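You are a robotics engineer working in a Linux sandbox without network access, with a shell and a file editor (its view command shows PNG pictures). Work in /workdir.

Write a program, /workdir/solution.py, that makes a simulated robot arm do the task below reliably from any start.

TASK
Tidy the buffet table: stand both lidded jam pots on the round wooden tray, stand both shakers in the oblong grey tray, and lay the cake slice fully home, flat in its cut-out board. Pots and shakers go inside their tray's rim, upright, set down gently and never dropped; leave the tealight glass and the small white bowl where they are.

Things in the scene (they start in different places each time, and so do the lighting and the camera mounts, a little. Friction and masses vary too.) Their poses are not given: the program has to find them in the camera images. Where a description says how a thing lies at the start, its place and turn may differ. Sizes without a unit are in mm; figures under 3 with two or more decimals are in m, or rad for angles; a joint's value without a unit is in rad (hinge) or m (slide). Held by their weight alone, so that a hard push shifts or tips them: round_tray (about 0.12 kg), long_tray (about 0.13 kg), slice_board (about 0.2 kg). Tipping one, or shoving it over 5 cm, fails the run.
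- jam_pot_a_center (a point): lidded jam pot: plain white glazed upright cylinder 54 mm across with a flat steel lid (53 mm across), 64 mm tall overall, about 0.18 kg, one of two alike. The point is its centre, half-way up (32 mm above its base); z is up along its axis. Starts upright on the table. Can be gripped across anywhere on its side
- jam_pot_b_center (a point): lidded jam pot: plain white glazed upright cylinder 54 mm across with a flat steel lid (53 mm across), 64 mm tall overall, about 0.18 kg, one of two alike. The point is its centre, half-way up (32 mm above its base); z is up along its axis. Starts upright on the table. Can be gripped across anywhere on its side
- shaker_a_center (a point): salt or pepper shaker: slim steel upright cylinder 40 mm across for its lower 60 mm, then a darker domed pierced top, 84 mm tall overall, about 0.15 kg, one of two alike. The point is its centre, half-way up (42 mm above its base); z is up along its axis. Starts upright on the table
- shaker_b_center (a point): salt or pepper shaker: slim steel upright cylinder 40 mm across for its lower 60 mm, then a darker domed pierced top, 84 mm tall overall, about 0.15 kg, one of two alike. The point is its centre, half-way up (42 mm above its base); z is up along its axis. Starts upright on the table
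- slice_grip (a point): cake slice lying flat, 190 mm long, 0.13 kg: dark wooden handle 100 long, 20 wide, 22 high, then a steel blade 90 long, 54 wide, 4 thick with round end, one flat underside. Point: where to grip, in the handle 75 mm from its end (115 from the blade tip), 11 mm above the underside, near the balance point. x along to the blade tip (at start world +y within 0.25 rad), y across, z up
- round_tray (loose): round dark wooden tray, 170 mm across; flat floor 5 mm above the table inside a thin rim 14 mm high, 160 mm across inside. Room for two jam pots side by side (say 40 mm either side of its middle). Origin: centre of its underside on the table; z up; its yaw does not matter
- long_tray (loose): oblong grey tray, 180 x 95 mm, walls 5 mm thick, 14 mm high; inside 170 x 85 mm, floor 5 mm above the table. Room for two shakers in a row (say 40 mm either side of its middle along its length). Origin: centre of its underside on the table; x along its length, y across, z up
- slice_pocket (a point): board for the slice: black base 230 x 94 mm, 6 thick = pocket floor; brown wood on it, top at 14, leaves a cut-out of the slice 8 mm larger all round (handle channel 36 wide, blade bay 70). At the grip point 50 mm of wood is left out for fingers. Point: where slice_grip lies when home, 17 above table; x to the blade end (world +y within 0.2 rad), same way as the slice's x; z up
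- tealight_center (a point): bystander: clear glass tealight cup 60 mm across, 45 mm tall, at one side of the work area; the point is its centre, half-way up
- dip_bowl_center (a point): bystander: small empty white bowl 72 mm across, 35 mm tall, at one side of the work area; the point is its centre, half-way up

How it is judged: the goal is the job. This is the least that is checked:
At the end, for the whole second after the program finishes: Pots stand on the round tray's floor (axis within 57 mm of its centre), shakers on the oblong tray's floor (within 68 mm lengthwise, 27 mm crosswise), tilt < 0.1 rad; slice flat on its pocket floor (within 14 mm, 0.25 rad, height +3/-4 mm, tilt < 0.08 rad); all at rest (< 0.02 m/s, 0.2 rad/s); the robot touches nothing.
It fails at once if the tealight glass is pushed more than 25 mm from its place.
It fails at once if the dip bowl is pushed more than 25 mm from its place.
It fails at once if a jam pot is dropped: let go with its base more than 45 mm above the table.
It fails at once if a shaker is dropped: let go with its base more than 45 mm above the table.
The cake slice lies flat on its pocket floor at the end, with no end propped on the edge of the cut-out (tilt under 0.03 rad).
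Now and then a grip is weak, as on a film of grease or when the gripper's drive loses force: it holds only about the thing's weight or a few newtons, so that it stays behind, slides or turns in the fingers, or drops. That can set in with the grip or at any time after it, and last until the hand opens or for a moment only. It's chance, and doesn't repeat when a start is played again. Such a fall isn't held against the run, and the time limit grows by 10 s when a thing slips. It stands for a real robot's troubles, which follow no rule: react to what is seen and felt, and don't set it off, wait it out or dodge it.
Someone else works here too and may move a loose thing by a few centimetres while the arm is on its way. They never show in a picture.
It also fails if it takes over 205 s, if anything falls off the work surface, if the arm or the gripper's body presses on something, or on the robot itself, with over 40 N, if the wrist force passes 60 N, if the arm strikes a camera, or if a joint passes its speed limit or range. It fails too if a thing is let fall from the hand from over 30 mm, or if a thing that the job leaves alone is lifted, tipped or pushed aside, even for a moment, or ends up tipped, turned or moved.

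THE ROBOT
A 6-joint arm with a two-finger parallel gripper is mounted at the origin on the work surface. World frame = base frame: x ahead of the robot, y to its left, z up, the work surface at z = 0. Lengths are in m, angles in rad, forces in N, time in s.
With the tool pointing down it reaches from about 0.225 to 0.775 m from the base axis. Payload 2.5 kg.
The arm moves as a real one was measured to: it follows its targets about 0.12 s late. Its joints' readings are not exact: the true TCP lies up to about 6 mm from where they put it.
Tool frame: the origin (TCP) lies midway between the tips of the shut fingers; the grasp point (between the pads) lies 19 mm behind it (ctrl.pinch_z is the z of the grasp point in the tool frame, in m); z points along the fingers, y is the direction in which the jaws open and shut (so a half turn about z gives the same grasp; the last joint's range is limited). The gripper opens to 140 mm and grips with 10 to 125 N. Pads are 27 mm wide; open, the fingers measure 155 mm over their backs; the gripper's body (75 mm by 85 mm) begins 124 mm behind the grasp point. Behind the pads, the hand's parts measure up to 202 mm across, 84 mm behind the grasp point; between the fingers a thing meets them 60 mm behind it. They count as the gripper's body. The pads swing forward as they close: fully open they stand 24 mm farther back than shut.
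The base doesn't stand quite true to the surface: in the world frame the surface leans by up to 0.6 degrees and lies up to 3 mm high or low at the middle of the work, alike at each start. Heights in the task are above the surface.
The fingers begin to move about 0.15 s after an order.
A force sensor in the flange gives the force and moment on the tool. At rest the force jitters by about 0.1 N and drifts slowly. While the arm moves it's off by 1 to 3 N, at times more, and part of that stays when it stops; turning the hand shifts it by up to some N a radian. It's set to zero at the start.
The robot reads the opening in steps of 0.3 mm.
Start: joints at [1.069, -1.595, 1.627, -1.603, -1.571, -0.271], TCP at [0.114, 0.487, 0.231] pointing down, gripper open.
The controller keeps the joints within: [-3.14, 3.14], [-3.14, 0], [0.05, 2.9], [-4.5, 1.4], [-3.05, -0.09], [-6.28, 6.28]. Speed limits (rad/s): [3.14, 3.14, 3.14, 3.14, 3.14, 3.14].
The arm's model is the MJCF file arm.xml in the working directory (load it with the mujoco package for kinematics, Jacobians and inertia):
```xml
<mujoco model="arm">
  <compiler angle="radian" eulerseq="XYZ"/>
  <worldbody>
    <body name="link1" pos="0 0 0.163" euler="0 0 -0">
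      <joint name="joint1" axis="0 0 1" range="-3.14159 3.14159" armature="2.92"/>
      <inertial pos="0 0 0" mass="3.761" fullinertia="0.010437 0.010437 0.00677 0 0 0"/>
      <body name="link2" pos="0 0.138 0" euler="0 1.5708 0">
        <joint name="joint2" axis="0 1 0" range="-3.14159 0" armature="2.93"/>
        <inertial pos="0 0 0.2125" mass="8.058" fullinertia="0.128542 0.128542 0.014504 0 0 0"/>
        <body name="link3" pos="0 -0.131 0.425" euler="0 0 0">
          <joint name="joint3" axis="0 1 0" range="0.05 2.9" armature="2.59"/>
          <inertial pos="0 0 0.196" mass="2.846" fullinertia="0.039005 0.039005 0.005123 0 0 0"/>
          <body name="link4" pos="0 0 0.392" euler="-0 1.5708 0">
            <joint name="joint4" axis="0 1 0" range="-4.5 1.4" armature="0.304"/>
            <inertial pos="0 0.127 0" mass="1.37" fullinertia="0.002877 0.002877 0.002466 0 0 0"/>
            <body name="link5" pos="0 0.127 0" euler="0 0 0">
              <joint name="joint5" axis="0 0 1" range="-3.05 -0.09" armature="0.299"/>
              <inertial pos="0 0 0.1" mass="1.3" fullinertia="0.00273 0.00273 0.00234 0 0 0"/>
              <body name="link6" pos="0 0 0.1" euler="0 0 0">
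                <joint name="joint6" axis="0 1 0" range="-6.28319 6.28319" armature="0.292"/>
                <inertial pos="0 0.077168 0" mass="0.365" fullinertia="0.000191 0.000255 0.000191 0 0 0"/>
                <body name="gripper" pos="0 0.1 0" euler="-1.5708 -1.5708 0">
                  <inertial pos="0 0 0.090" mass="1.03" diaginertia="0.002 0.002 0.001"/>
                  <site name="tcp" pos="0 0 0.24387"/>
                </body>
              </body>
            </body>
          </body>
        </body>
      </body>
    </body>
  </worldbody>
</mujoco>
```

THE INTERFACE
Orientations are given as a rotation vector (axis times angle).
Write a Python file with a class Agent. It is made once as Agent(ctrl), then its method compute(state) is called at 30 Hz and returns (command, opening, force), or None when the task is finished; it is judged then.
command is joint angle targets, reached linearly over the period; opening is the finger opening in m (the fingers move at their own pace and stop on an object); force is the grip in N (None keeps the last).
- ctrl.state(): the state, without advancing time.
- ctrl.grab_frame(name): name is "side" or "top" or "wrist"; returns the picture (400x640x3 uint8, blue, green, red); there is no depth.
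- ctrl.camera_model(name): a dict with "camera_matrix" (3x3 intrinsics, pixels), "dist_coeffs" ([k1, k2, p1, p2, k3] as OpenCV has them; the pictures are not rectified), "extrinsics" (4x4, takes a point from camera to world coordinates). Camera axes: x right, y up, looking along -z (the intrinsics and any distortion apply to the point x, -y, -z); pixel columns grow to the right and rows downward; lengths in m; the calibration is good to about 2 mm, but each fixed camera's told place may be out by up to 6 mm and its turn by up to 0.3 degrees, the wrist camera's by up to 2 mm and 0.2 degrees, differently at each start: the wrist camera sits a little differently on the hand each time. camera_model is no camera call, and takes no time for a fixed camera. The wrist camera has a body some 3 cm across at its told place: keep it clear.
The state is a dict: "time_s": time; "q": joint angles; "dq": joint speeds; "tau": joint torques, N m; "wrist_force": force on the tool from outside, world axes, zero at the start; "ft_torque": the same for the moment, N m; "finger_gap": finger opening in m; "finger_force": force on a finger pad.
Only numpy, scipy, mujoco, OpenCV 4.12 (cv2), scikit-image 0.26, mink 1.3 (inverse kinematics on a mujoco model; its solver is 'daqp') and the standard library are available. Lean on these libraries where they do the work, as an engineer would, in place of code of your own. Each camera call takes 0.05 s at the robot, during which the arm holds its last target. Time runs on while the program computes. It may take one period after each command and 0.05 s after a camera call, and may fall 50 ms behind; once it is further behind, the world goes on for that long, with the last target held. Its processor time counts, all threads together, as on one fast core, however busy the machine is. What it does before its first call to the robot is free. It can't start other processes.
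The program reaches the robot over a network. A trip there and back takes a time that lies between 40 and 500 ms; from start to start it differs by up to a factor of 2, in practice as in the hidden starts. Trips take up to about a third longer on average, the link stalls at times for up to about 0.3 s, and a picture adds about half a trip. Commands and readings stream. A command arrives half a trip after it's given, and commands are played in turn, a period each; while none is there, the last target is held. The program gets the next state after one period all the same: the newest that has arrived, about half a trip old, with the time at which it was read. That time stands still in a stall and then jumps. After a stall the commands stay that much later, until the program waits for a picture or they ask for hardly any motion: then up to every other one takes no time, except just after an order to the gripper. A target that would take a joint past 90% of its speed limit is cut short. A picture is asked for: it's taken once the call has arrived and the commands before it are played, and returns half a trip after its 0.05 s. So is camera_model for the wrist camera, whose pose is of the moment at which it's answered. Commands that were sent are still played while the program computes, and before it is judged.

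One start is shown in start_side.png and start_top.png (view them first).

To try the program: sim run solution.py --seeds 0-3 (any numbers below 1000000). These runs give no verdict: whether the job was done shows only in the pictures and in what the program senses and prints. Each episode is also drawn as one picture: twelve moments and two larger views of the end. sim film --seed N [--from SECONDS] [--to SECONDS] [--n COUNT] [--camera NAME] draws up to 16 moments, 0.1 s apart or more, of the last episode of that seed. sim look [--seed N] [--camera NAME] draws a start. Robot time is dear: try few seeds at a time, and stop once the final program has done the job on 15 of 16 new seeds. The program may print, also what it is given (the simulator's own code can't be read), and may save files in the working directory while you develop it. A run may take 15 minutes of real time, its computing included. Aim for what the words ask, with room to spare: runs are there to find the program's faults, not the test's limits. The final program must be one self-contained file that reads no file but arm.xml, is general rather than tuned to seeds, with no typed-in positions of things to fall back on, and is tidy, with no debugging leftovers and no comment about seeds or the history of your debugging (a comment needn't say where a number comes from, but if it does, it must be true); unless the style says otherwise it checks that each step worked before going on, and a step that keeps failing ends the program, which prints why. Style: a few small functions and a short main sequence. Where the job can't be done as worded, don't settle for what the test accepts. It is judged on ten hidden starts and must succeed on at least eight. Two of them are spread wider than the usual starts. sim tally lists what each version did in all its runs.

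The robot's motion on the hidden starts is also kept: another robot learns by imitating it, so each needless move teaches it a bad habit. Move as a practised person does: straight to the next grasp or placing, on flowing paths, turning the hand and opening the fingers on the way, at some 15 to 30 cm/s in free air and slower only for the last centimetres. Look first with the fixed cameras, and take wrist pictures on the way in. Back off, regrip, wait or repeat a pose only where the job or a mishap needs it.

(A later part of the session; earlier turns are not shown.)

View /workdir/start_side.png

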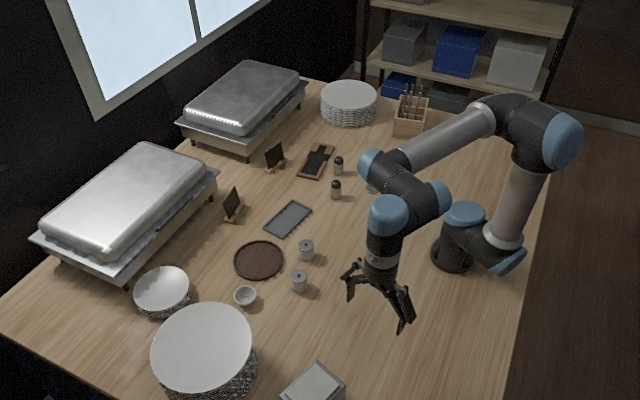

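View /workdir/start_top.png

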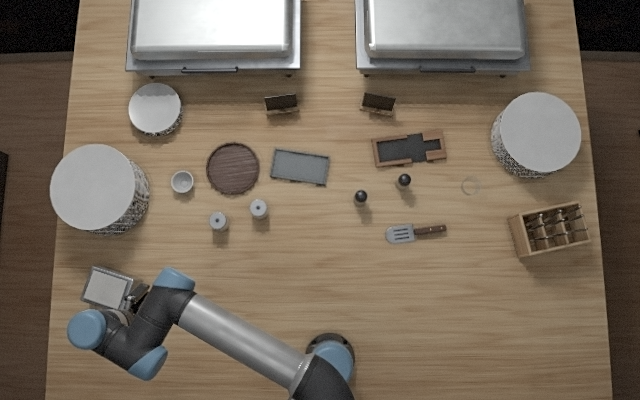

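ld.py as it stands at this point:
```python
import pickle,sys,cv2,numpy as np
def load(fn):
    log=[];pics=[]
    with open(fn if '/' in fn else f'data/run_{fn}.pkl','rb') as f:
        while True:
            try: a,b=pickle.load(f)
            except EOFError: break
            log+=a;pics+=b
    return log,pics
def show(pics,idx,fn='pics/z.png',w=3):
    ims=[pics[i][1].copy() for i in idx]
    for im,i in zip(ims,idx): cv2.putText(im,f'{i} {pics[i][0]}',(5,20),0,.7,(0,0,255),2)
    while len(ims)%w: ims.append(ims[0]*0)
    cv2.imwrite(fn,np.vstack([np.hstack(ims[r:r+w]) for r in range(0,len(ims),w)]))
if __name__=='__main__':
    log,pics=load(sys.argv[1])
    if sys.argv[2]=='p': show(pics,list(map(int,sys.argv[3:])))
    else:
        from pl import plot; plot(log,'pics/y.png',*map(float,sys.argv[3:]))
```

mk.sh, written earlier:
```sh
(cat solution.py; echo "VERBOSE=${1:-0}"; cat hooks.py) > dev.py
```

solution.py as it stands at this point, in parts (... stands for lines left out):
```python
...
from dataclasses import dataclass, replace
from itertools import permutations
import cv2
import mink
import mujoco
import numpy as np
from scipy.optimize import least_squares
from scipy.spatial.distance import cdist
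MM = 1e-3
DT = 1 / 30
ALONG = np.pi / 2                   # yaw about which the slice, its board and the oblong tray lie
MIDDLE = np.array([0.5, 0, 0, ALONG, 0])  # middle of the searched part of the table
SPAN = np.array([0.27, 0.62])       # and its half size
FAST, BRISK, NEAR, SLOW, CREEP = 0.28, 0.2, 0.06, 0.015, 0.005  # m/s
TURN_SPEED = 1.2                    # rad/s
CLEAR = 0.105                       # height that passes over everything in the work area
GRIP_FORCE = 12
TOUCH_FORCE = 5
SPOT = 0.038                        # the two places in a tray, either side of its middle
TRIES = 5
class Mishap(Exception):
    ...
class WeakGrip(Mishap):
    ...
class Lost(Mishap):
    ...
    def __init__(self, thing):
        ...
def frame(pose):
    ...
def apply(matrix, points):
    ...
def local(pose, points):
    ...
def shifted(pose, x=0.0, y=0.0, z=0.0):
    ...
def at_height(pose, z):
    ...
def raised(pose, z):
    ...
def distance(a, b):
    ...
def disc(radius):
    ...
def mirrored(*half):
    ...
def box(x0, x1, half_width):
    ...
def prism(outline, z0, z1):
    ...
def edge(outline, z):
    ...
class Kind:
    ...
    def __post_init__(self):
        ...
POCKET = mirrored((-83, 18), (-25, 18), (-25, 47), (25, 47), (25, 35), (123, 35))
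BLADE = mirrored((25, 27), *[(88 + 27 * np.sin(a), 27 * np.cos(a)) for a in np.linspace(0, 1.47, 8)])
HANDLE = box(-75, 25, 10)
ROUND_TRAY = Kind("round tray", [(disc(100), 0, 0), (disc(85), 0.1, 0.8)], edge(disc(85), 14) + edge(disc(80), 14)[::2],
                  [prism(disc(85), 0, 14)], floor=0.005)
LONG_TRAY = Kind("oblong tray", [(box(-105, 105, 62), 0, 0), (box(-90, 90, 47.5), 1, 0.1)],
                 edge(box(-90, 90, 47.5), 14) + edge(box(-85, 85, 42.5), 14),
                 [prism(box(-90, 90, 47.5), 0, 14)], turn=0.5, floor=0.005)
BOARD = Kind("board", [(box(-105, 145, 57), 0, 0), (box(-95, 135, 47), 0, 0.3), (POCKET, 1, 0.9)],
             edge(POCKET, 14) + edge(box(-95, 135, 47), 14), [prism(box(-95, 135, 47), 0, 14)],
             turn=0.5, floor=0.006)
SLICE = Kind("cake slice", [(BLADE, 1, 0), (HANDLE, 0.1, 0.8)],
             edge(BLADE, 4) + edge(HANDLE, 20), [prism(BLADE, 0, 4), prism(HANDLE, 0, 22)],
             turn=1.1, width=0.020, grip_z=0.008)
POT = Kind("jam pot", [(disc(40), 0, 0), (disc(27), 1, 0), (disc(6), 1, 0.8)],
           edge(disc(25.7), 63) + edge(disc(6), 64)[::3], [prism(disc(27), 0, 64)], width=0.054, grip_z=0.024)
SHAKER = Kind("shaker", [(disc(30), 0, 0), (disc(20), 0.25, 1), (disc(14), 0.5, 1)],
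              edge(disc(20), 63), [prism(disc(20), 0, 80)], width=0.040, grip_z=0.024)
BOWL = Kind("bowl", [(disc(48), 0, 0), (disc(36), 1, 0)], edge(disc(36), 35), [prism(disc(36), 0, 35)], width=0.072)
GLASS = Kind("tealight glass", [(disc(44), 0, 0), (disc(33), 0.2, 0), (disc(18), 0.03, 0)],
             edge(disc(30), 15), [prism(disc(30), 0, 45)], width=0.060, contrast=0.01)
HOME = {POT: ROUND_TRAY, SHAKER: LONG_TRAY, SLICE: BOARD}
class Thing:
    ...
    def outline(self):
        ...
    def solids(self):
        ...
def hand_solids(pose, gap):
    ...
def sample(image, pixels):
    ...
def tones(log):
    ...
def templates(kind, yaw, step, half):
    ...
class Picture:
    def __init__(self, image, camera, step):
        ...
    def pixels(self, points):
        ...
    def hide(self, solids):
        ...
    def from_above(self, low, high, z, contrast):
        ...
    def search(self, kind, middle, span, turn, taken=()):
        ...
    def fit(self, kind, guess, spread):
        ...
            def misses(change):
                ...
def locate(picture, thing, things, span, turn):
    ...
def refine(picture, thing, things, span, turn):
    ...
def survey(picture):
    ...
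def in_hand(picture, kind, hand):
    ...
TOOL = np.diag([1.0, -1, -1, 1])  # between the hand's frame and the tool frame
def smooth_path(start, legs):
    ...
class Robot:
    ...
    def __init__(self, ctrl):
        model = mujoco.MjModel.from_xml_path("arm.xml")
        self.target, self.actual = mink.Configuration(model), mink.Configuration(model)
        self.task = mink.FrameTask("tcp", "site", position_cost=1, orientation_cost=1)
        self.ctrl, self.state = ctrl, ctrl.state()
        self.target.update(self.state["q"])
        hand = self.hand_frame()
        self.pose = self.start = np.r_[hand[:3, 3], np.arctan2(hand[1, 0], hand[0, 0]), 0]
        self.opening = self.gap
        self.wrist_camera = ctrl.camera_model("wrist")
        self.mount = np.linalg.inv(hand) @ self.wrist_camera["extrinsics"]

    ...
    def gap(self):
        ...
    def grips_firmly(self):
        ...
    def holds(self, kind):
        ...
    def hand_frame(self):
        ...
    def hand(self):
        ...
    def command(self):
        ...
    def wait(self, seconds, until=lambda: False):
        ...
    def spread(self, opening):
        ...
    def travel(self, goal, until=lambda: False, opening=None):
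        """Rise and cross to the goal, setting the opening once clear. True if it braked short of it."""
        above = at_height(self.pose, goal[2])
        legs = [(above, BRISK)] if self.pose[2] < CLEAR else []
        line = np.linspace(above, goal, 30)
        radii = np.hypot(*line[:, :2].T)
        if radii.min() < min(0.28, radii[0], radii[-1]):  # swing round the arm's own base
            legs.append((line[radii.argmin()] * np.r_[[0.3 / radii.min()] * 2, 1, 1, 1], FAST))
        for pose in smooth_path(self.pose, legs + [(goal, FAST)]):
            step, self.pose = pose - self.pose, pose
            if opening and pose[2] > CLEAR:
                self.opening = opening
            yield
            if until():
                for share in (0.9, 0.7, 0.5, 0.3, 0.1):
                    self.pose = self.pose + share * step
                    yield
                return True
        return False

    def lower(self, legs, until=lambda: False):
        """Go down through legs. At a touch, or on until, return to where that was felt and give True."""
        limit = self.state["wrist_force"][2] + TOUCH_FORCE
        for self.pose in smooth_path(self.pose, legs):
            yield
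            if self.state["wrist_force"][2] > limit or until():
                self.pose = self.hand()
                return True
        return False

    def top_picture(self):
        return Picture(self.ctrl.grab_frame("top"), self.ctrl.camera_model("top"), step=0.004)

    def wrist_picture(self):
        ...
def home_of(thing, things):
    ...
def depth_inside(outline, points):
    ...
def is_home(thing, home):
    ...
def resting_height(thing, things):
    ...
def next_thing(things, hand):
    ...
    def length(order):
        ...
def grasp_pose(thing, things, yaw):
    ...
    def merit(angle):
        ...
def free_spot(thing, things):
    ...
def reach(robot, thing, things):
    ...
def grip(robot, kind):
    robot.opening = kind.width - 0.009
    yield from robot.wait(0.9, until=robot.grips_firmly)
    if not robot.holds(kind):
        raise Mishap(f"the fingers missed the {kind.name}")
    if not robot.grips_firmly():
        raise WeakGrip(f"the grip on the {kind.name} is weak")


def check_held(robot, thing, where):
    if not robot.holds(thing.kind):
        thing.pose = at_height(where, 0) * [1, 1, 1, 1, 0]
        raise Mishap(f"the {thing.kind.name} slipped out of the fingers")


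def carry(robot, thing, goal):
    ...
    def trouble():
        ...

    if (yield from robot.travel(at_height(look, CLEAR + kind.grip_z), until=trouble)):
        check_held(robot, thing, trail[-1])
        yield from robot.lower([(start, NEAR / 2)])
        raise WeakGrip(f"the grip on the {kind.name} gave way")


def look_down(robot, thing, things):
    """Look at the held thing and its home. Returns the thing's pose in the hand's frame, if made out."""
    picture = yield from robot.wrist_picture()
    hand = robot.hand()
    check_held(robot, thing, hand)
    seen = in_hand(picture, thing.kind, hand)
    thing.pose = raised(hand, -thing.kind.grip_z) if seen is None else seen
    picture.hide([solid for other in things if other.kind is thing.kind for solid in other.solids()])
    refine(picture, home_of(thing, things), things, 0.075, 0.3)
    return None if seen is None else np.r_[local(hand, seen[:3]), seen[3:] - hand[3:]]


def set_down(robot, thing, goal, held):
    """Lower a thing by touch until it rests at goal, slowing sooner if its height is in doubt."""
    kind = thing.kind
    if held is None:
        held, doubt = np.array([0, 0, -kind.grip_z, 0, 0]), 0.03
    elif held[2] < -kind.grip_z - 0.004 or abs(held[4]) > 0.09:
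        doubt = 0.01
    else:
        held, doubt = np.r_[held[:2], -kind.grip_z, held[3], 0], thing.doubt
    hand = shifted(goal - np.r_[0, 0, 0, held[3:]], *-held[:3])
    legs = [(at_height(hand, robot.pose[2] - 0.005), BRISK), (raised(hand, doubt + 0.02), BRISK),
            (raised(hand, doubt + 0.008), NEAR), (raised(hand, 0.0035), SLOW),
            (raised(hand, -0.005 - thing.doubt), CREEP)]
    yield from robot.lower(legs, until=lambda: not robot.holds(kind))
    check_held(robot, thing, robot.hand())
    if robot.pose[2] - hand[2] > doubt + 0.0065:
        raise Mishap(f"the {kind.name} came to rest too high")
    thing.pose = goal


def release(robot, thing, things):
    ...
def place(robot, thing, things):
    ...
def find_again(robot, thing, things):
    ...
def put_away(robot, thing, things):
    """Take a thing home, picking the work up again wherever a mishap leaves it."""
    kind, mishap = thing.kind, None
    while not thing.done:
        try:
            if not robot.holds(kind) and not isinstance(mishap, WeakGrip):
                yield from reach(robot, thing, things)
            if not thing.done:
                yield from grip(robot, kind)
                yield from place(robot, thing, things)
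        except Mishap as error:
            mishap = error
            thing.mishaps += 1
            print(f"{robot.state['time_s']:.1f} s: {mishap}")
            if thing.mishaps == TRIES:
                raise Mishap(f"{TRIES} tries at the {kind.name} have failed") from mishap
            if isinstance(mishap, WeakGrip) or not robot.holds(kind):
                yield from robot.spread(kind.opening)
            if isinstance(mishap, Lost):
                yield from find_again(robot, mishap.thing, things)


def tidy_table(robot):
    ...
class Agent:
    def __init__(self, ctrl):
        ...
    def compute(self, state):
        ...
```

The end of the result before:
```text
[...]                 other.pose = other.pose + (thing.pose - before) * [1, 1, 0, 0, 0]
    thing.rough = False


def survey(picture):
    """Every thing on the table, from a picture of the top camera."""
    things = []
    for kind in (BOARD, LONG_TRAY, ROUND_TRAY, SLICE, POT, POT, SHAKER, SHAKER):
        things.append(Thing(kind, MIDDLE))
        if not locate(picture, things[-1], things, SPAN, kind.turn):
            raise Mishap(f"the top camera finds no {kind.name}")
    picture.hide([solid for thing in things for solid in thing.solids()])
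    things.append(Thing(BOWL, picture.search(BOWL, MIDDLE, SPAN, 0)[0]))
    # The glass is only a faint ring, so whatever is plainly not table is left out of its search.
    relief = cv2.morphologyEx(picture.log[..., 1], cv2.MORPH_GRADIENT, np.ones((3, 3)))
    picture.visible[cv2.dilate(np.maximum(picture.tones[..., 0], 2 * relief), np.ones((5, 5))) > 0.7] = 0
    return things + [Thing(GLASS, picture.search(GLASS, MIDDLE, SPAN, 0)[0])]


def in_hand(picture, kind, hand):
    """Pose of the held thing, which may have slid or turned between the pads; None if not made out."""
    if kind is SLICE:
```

```bash
cd /workdir; python - <<'E'
s=open('solution.py').read()
def rep(a,b):
    global s
    assert a in s,a
    s=s.replace(a,b)
rep('''            step, self.pose = pose - self.pose, pose
''','''            self.step, self.pose = pose - self.pose, pose
''')
rep('''                for share in (0.9, 0.7, 0.5, 0.3, 0.1):
                    self.pose = self.pose + share * step
                    yield
                return True
        return False
''','''                return True
        return False

    def brake(self):
        for share in (0.9, 0.7, 0.5, 0.3, 0.1):
            self.pose = self.pose + share * self.step
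            yield
''')
rep("True if it braked short of it.","True if cut short by until.")
rep("        self.opening = self.gap\n","        self.step, self.opening = np.zeros(5), self.gap\n")
rep("robot.wait(0.9, until","robot.wait(1.3, until")
a=s.index('def check_held'); b=s.index('def look_down')
s=s[:a]+'''def slipped(robot, thing):
    """The mishap of a thing gone from the fingers, which is then looked for below them."""
    thing.pose = at_height(robot.hand(), 0) * [1, 1, 1, 1, 0]
    return Mishap(f"the {thing.kind.name} slipped out of the fingers")


def carry(robot, thing, goal):
    """Lift a thing and bring it to where the wrist camera sees its goal past it."""
    kind, start = thing.kind, robot.pose
    look = shifted(goal, x=-0.02, y=0.08) if kind is SLICE else goal

    def trouble():
        lifting_off = robot.pose[2] < kind.grip_z + thing.doubt + 0.008
        return not robot.holds(kind) or (lifting_off and not robot.grips_firmly())

    if not (yield from robot.travel(at_height(look, CLEAR + kind.grip_z), until=trouble)):
        return
    if robot.holds(kind):
        yield from robot.lower([(start, NEAR)])
        raise WeakGrip(f"the grip on the {kind.name} gave way")
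    mishap = slipped(robot, thing)
    yield from robot.brake()
    raise mishap


'''+s[b:]
rep('''    check_held(robot, thing, hand)
''','''    if not robot.holds(thing.kind):
        raise slipped(robot, thing)
''')
rep('''    check_held(robot, thing, robot.hand())
''','''    if not robot.holds(kind):
        raise slipped(robot, thing)
''')
rep('''            if not robot.holds(kind) and not isinstance(mishap, WeakGrip):
                yield from reach(robot, thing, things)
            if not thing.done:
                yield from grip(robot, kind)
                yield from place(robot, thing, things)
''','''            if not robot.holds(kind):
                if not isinstance(mishap, WeakGrip):
                    yield from reach(robot, thing, things)
                if thing.done:
                    return
                yield from grip(robot, kind)
            yield from place(robot, thing, things)
''')
open('solution.py','w').write(s)
E
cat > inj.py <<'E'
# fault injection: misplace, false loss
CNT={}
def once(k,n=1):
    CNT[k]=CNT.get(k,0)+1; return CNT[k]==n
_sd=set_down
def set_down(robot,thing,goal,held):
    k=thing.kind; CNT[k]=n=CNT.get(k,0)+1
    if k is SLICE and n==1: print('INJ slice on wood'); goal=shifted(goal,y=.014)
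    if k is SLICE and n==2: print('INJ slice left on wood'); goal=shifted(goal,x=.004,y=.014,z=.008)
    if k is SHAKER and n==1: print('INJ shaker on rim'); goal=shifted(goal,y=.03)
    if k is POT and n==1: print('INJ pot left off spot'); goal=shifted(goal,x=-.025*np.sign(local(goal,goal[:3])[0]+1e-9),y=.02)
    yield from _sd(robot,thing,goal,held)
_rf=refine
def refine(picture,thing,*a):
    if thing.kind is POT and once('lp',3): print('INJ lost pot'); raise Lost(thing)
    if thing.kind is LONG_TRAY and once('lt',3): print('INJ lost tray'); raise Lost(thing)
    return _rf(picture,thing,*a)
_gf=Robot.grips_firmly
def gf(self):
    if TAG[0]=='carry' and self.holds(SLICE) and once('w',5): print('INJ weak'); return False
    return _gf(self)
Robot.grips_firmly=gf
E
sh mk.sh 0; sed 's/^TRIES = 5/TRIES = 8/' dev.py | cat - inj.py > dev2.py; sim run dev2.py --seeds 25;  sim run dev.py --seeds 36,38
```

```text
seed 25: ran (88.33 s, 1.63 s of it while the program computed)
  peaks (forces smoothed over 0.04 s; joint_speed as a share of its limit): {'wrist_N': 37.24, 'joint_speed': 0.34}
  printed:
    data/run_15706_05fe.pkl
    INJ shaker on rim
      9.7   down shaker held [0.74 1.1  2.12 0.   0.  ] dz 9.2
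    9.7 s: the shaker came to rest too high
     13.6   down shaker held [0.59 0.71 1.68 0.   0.  ] dz 0.3
     15.9 #5 reach jam pot False s0.08 f0.55 [ 0.4106 -0.274   1.5708  0.    ] d [0. 0.] 0.0
    INJ lost tray
    19.4 s: the oblong tray is not where it was
     23.3 #7 find_again oblong tray True s0.66 f0.84 [ 0.6442 -0.2767  1.4636  0.    ] d [ 144.2 -276.7] -0.11
     30.3   down shaker held [0.68 1.03 3.03 0.   0.  ] dz 1.3
    INJ pot left off spot
     39.2   down jam pot held [-0.95  1.2  -1.41  0.    0.  ] dz 2.6
    40.0 s: the jam pot is not home
     46.9   down jam pot held [-0.04  1.45 -2.69  0.    0.  ] dz 3.3
    INJ lost pot
    49.5 s: the jam pot is not where it was
     52.1 #17 find_again jam pot True s0.69 f0.85 [0.5456 0.0851 1.5708 0.    ] d [45.6 85.1] 0.0
     61.2   down jam pot held [ 0.11  1.45 -1.03  0.    0.  ] dz 1.1
    INJ weak
    66.5 s: the grip on the cake slice gave way
    INJ slice on wood
     71.8   down cake slice held [-0.63  1.05 -0.46  0.   -0.02] dz 9.9
    71.8 s: the cake slice came to rest too high
    INJ slice left on wood
     75.7   down cake slice held [-0.91  1.73 -0.77  0.01 -0.03] dz 1.1
    76.3 s: the cake slice is not home
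     85.2   down cake slice held [-0.18  1.98  2.42 -0.   -0.07] dz -2.7
seed 25 drawn, picture: /workdir/pics/film_14_25.png
1 run
seed 36: ran (49.08 s, 0.95 s of it while the program computed)
  peaks (forces smoothed over 0.04 s; joint_speed as a share of its limit): {'wrist_N': 13.3, 'joint_speed': 0.28}
  printed:
    data/run_15917_f5b2.pkl
     10.6   down jam pot held [-0.26 -0.88 -2.03  0.    0.  ] dz -0.2
     18.8   down jam pot held [-1.82 -0.87  0.08  0.    0.  ] dz -0.2
     27.9   down shaker held [-0.54 -0.47 -2.13  0.    0.  ] dz 2.8
     37.5   down shaker held [-0.67 -0.35 -0.3   0.    0.  ] dz 0.4
     46.2   down cake slice held [-0.32 -1.05 -1.7  -0.   -0.02] dz 2.2
seed 38: ran (24.01 s, 0.97 s of it while the program computed)
  peaks (forces smoothed over 0.04 s; joint_speed as a share of its limit): {'wrist_N': 33.27, 'joint_speed': 0.27}; upsets: ['jam_pot_a was moved 34 mm at 2.5 s']
  printed:
    data/run_15917_652b.pkl
    6.2 s: the shaker slipped out of the fingers
     13.3   down shaker held [ 0.06 -0.49 -0.9   0.    0.  ] dz 6.6
    13.3 s: the shaker came to rest too high
     16.3   down shaker held [ 0.05 -0.57 -1.1   0.    0.  ] dz 6.7
    16.3 s: the shaker came to rest too high
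     19.5   down shaker held [ 0.07 -0.55 -0.99  0.    0.  ] dz 6.5
    19.5 s: the shaker came to rest too high
     22.5   down shaker held [-0.07 -0.33 -1.26  0.    0.  ] dz 6.6
    22.5 s: the shaker came to rest too high
    Stopped: 5 tries at the shaker have failed
seed 36 drawn, picture: /workdir/pics/film_16_36.png
seed 38 drawn, picture: /workdir/pics/film_16_38.png
2 run
```

```bash
cd /workdir; python ld.py 15917_652b p 1 2 3 4 5 6; python ld.py 15917_652b l 3 17; sim film --seed 38 --from 12.4 --to 13.9 --n 6 --camera wrist
```

View /workdir/pics/z.png

View /workdir/pics/y.png

View /workdir/pics/film_14_25.png

```text
picture: /workdir/pics/part_3_38.png
```

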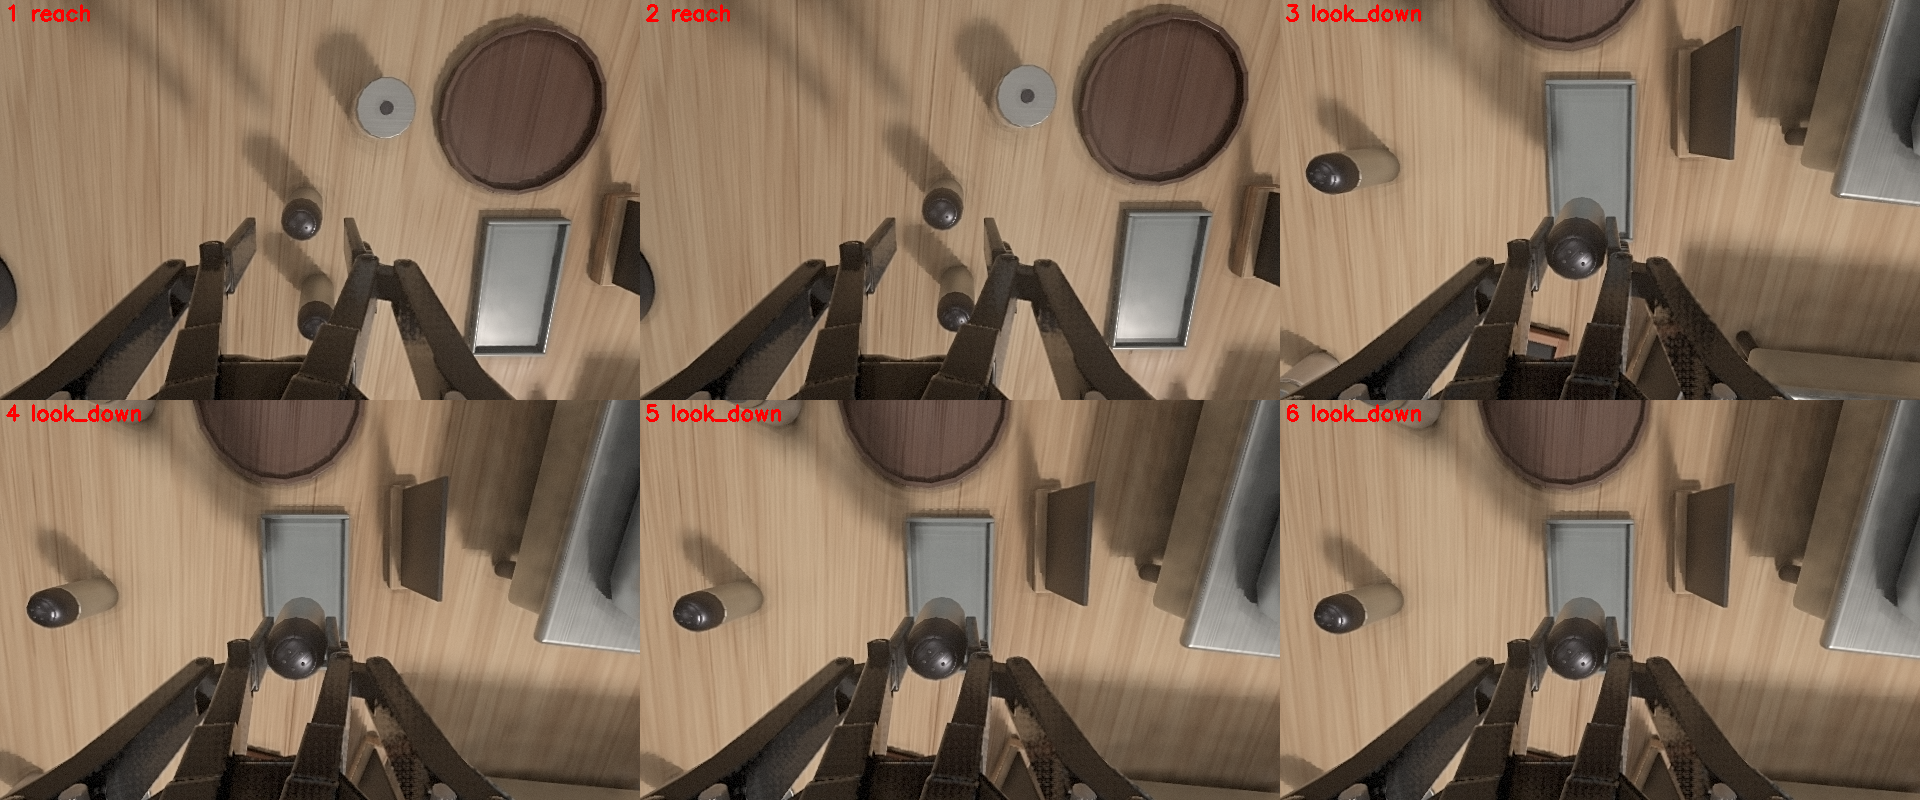

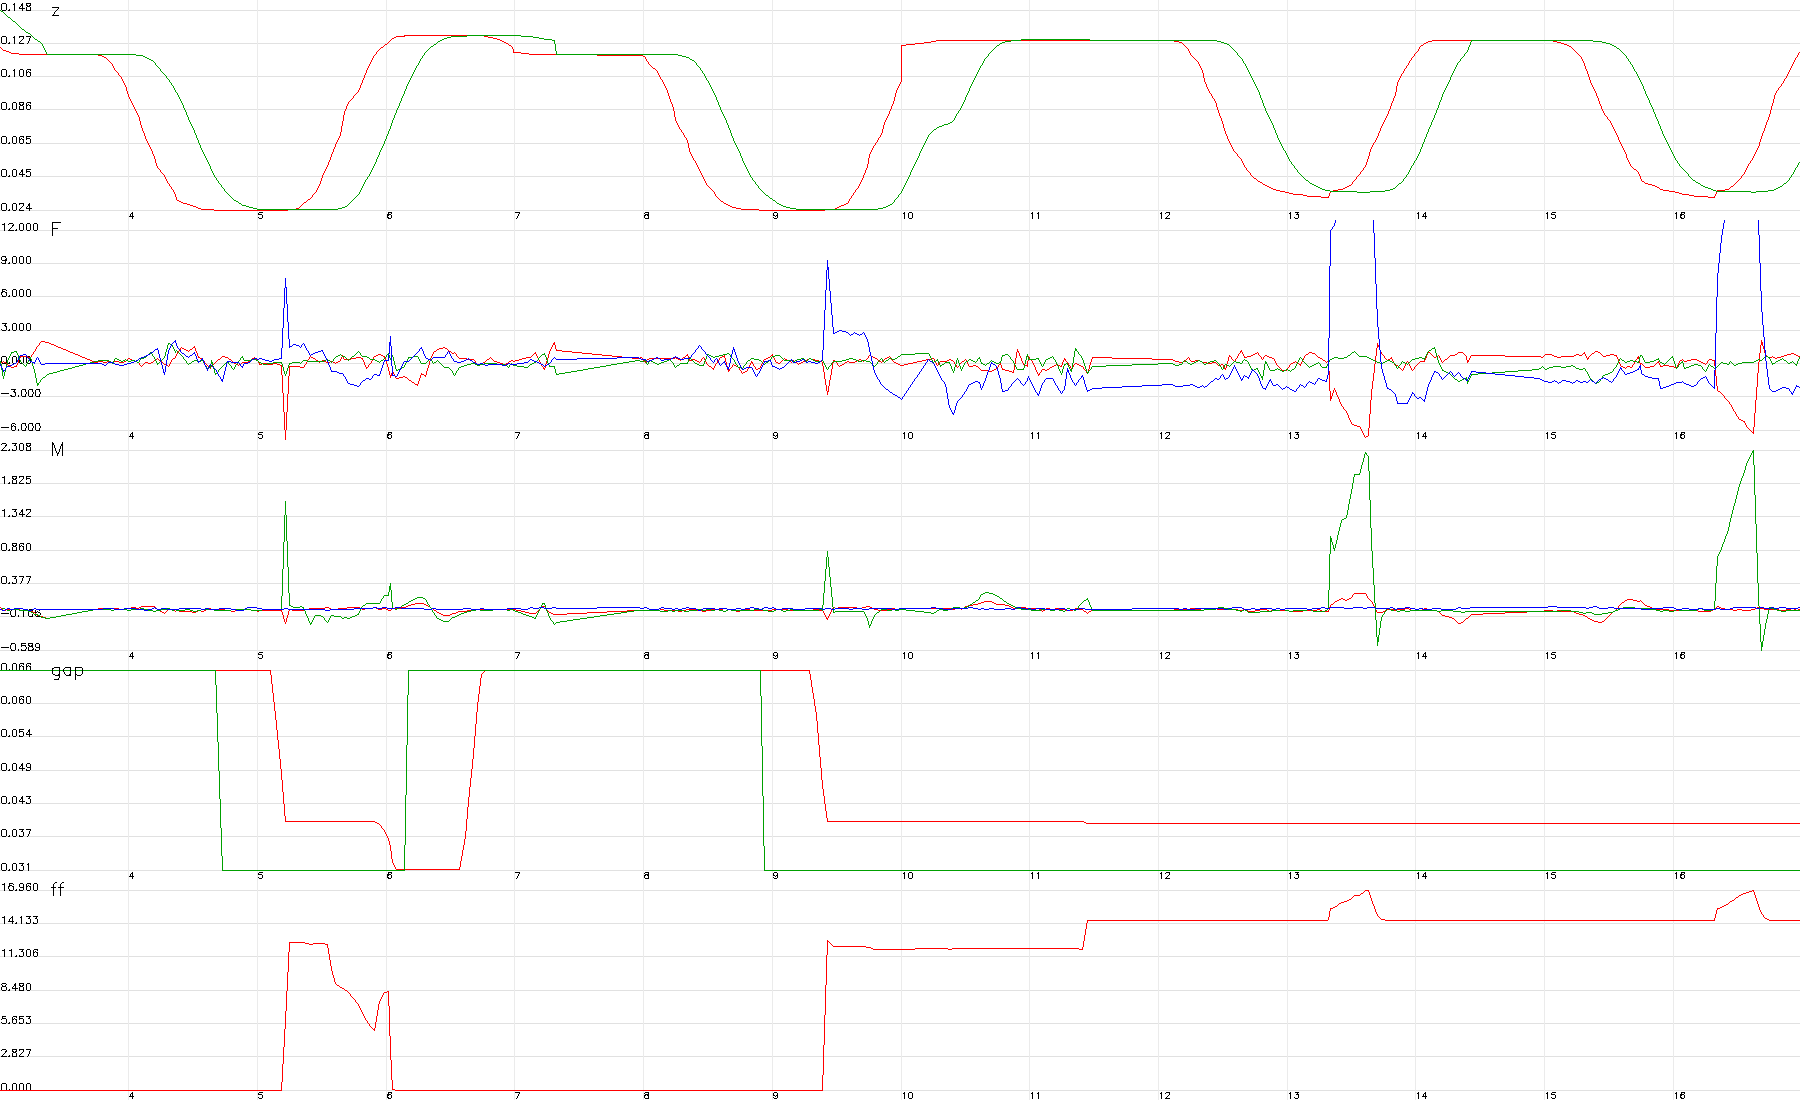

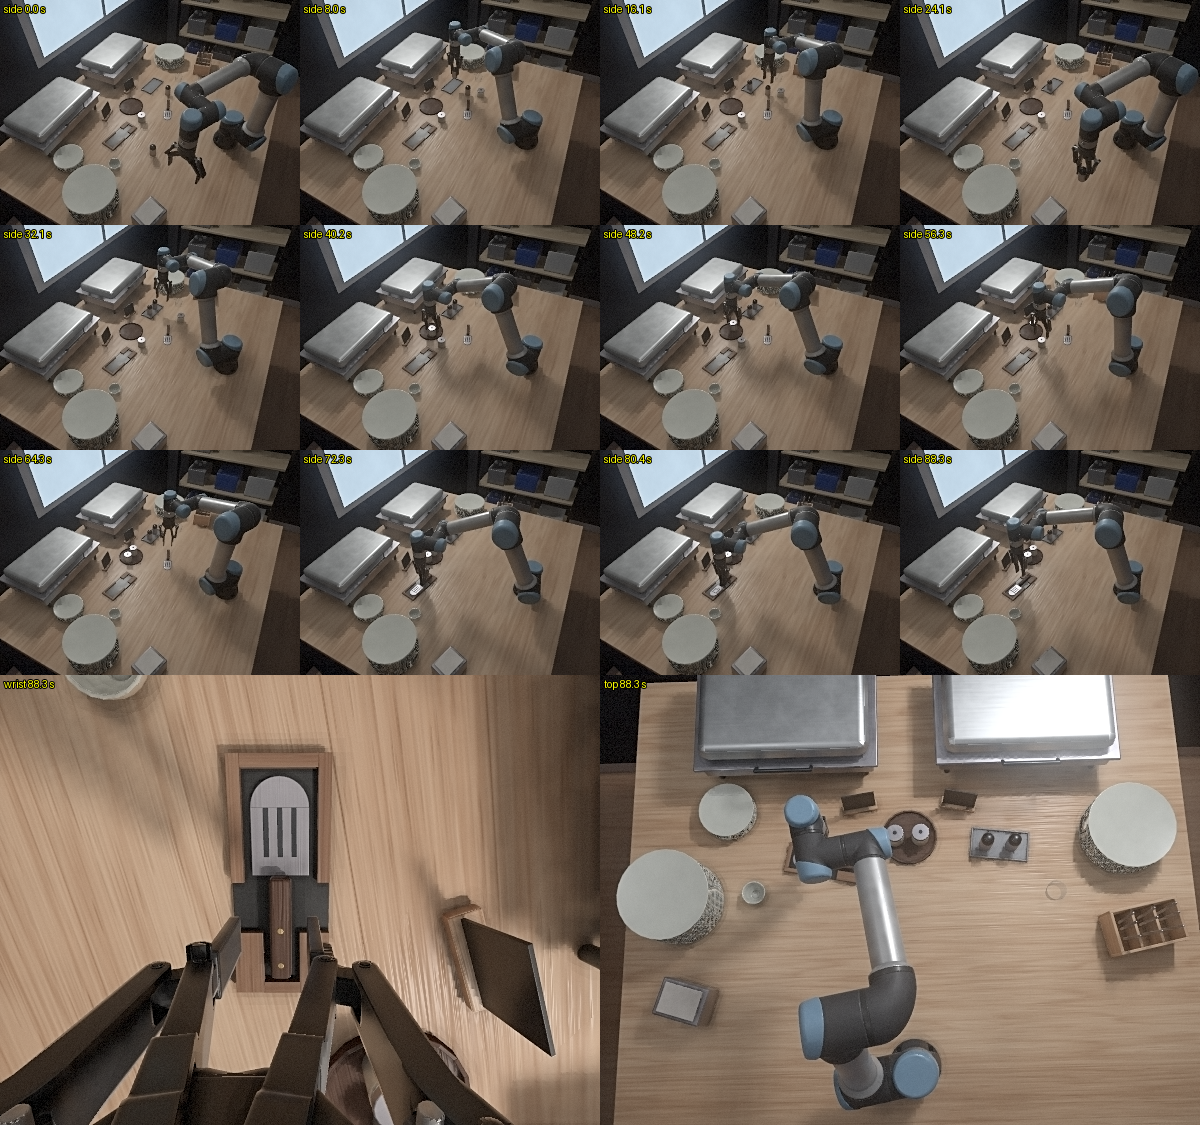

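```bash
cd /workdir; python - <<'E'
s=open('solution.py').read()
a='''    if robot.pose[2] - hand[2] > doubt + 0.0065:
'''
assert a in s
s=s.replace(a,'''    # An early touch is either a rim or a small slide in the fingers; after a second look it is taken as a slide.
    if robot.pose[2] - hand[2] > max(doubt + 0.0075, 0.02 * bool(thing.mishaps)):
''')
open('solution.py','w').write(s)
E
sh mk.sh 0; sim run dev.py --seeds 200-207 | grep -v drawn
```

```text
seed 200: ran (51.24 s, 1.09 s of it while the program computed)
  peaks (forces smoothed over 0.04 s; joint_speed as a share of its limit): {'wrist_N': 20.12, 'joint_speed': 0.28}
  printed:
    data/run_16088_16a4.pkl
     10.4   down jam pot held [ 0.12  0.49 -4.37  0.    0.  ] dz 4.5
     18.5   down shaker held [0.08 0.3  1.61 0.   0.  ] dz 1.4
     26.1   down shaker held [0.29 0.41 1.36 0.   0.  ] dz 1.0
    32.0 s: the jam pot slipped out of the fingers
     39.2   down jam pot held [-1.12  0.38 -0.95  0.    0.  ] dz 1.6
     48.4   down cake slice held [-0.65  0.12 -0.25  0.    0.  ] dz 1.4
seed 201: ran (50.58 s, 1.12 s of it while the program computed)
  peaks (forces smoothed over 0.04 s; joint_speed as a share of its limit): {'wrist_N': 19.53, 'joint_speed': 0.26}
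  printed:
    data/run_16089_1b55.pkl
     11.9   down jam pot held [-0.2   0.19 -6.01  0.    0.  ] dz 4.7
     20.0   down jam pot held [-2.22  0.25 -2.49  0.    0.  ] dz 0.4
     22.6 #7 reach bowl False s0.14 f0.75 [ 0.4842 -0.4946  1.5708  0.    ] d [0. 0.] 0.0
     28.6   down shaker held [0.18 0.31 0.19 0.   0.  ] dz 2.4
     37.2   down shaker held [0.01 0.23 0.68 0.   0.  ] dz 1.4
     46.4   down cake slice held [ 0.27 -0.27 -0.71 -0.   -0.02] dz 2.7
     47.1 #15 release cake slice True s0.76 f0.52 [0.5733 0.2994 1.6272 0.    ] d [ 9.8 -0.8] 0.03
    47.1 s: the cake slice is not home
seed 202: ran (52.74 s, 0.96 s of it while the program computed)
  peaks (forces smoothed over 0.04 s; joint_speed as a share of its limit): {'wrist_N': 15.89, 'joint_speed': 0.3}
  printed:
    data/run_16089_860d.pkl
     10.6   down shaker held [ 0.32  0.9  -1.5   0.    0.  ] dz 0.4
     19.5   down jam pot held [-1.44  0.73 -0.93  0.    0.  ] dz 2.2
     27.8   down jam pot held [-0.55  1.02 -2.96  0.    0.  ] dz 1.7
    32.7 s: the shaker slipped out of the fingers
     42.0   down shaker held [-0.3   0.64  3.97  0.    0.  ] dz -1.4
     49.8   down cake slice held [-2.77  0.6  -3.42  0.    0.02] dz 2.5
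seed 203: ran (46.83 s, 0.98 s of it while the program computed)
  peaks (forces smoothed over 0.04 s; joint_speed as a share of its limit): {'wrist_N': 16.39, 'joint_speed': 0.3}; upsets: ['jam_pot_a was moved 23 mm at 3.6 s']
  printed:
    data/run_16089_966d.pkl
      8.1   down jam pot held [-0.26 -0.55 -3.33  0.    0.  ] dz 4.6
     10.4 #4 reach jam pot True s0.79 f0.98 [0.4424 0.2906 1.5708 0.    ] d [-16.1  16.6] 0.0
     15.8   down jam pot held [-0.45 -0.27 -3.01  0.    0.  ] dz 2.3
     18.7 #7 reach shaker True s0.84 f0.89 [0.4975 0.1075 1.5708 0.    ] d [ 10.  -23.3] 0.0
     23.4 #8 look_down oblong tray True s0.83 f0.94 [ 0.5814 -0.3864  1.6917  0.    ] d [  5.5 -28.6] 0.02
     26.7   down shaker held [ 0.73 -0.2  -5.94  0.    0.  ] dz 4.7
     29.5 #10 reach shaker True s0.88 f0.97 [ 0.4094 -0.2276  1.5708  0.    ] d [  8.1 -20.4] 0.0
     35.2   down shaker held [-0.67 -0.18  2.01  0.    0.  ] dz 1.3
     43.8   down cake slice held [-0.65 -0.69 -2.99  0.01 -0.  ] dz 1.2
seed 204: ran (51.99 s, 0.98 s of it while the program computed)
  peaks (forces smoothed over 0.04 s; joint_speed as a share of its limit): {'wrist_N': 25.15, 'joint_speed': 0.32}
  printed:
    data/run_16203_5e1b.pkl
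     10.9   down shaker held [ 0.56  0.54 -1.83  0.    0.  ] dz -0.2
     19.9   down shaker held [-0.65  0.3   3.9   0.    0.  ] dz 0.6
     30.8   down jam pot held [-0.27  0.3  -1.48  0.    0.  ] dz 3.9
     39.6   down jam pot held [ 1.22  0.4  -1.04  0.    0.  ] dz 1.5
     48.9   down cake slice held [ 0.64  0.02 -1.21  0.   -0.01] dz 2.0
seed 205: ran (50.04 s, 0.93 s of it while the program computed)
  peaks (forces smoothed over 0.04 s; joint_speed as a share of its limit): {'wrist_N': 23.46, 'joint_speed': 0.26}; upsets: ['jam_pot_a was moved 21 mm at 6.6 s']
  printed:
    data/run_16208_b50c.pkl
      9.6   down shaker held [0.88 0.95 0.86 0.   0.  ] dz 0.7
     12.2 #4 reach jam pot True s0.78 f0.98 [ 0.4446 -0.0471  1.5708  0.    ] d [ -7.7 -18.9] 0.0
     16.1 #5 look_down round tray True s0.75 f0.73 [ 0.5912 -0.2132  1.5708  0.    ] d [ 3.6 21.2] 0.0
     18.1   down jam pot held [0.16 0.64 0.45 0.   0.  ] dz 1.1
     26.1   down jam pot held [-0.16  0.63  0.13  0.    0.  ] dz 1.4
    31.0 s: the shaker slipped out of the fingers
     38.7   down shaker held [0.8  0.66 1.7  0.   0.  ] dz 2.0
     47.0   down cake slice held [ 0.3   0.52  0.88 -0.01 -0.03] dz 1.1
seed 206: ran (48.72 s, 0.95 s of it while the program computed)
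  peaks (forces smoothed over 0.04 s; joint_speed as a share of its limit): {'wrist_N': 17.58, 'joint_speed': 0.27}; upsets: ['jam_pot_a was moved 22 mm at 2.9 s']
  printed:
    data/run_16240_e1fb.pkl
      9.0   down shaker held [0.23 0.16 0.22 0.   0.  ] dz 1.7
     17.5   down shaker held [ 0.52  0.31 -3.16  0.    0.  ] dz 2.4
     20.0 #7 reach jam pot True s0.84 f1.00 [0.4698 0.3866 1.5708 0.    ] d [-3.9 26.5] 0.0
     28.2   down jam pot held [-0.3  -0.02  1.07  0.    0.  ] dz -1.3
     36.6   down jam pot held [-0.89 -0.17 -1.02  0.    0.  ] dz 1.4
     45.8   down cake slice held [ 0.62 -0.31 -1.37  0.    0.  ] dz 1.1
seed 207: ran (49.1 s, 0.97 s of it while the program computed)
  peaks (forces smoothed over 0.04 s; joint_speed as a share of its limit): {'wrist_N': 17.01, 'joint_speed': 0.23}; upsets: ['jam_pot_a was moved 16 mm at 6.3 s']
  printed:
    data/run_16243_1e37.pkl
      8.9   down shaker held [0.67 1.05 1.93 0.   0.  ] dz 1.8
     17.6   down shaker held [ 1.68  1.05 -1.65  0.    0.  ] dz 2.2
     25.8   down jam pot held [ 0.16  1.18 -1.97  0.    0.  ] dz 0.6
     36.9   down jam pot held [-1.2   1.14 -4.17  0.    0.  ] dz 3.0
     46.0   down cake slice held [ 0.56  0.66  0.89 -0.    0.01] dz 1.3
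8 run
```

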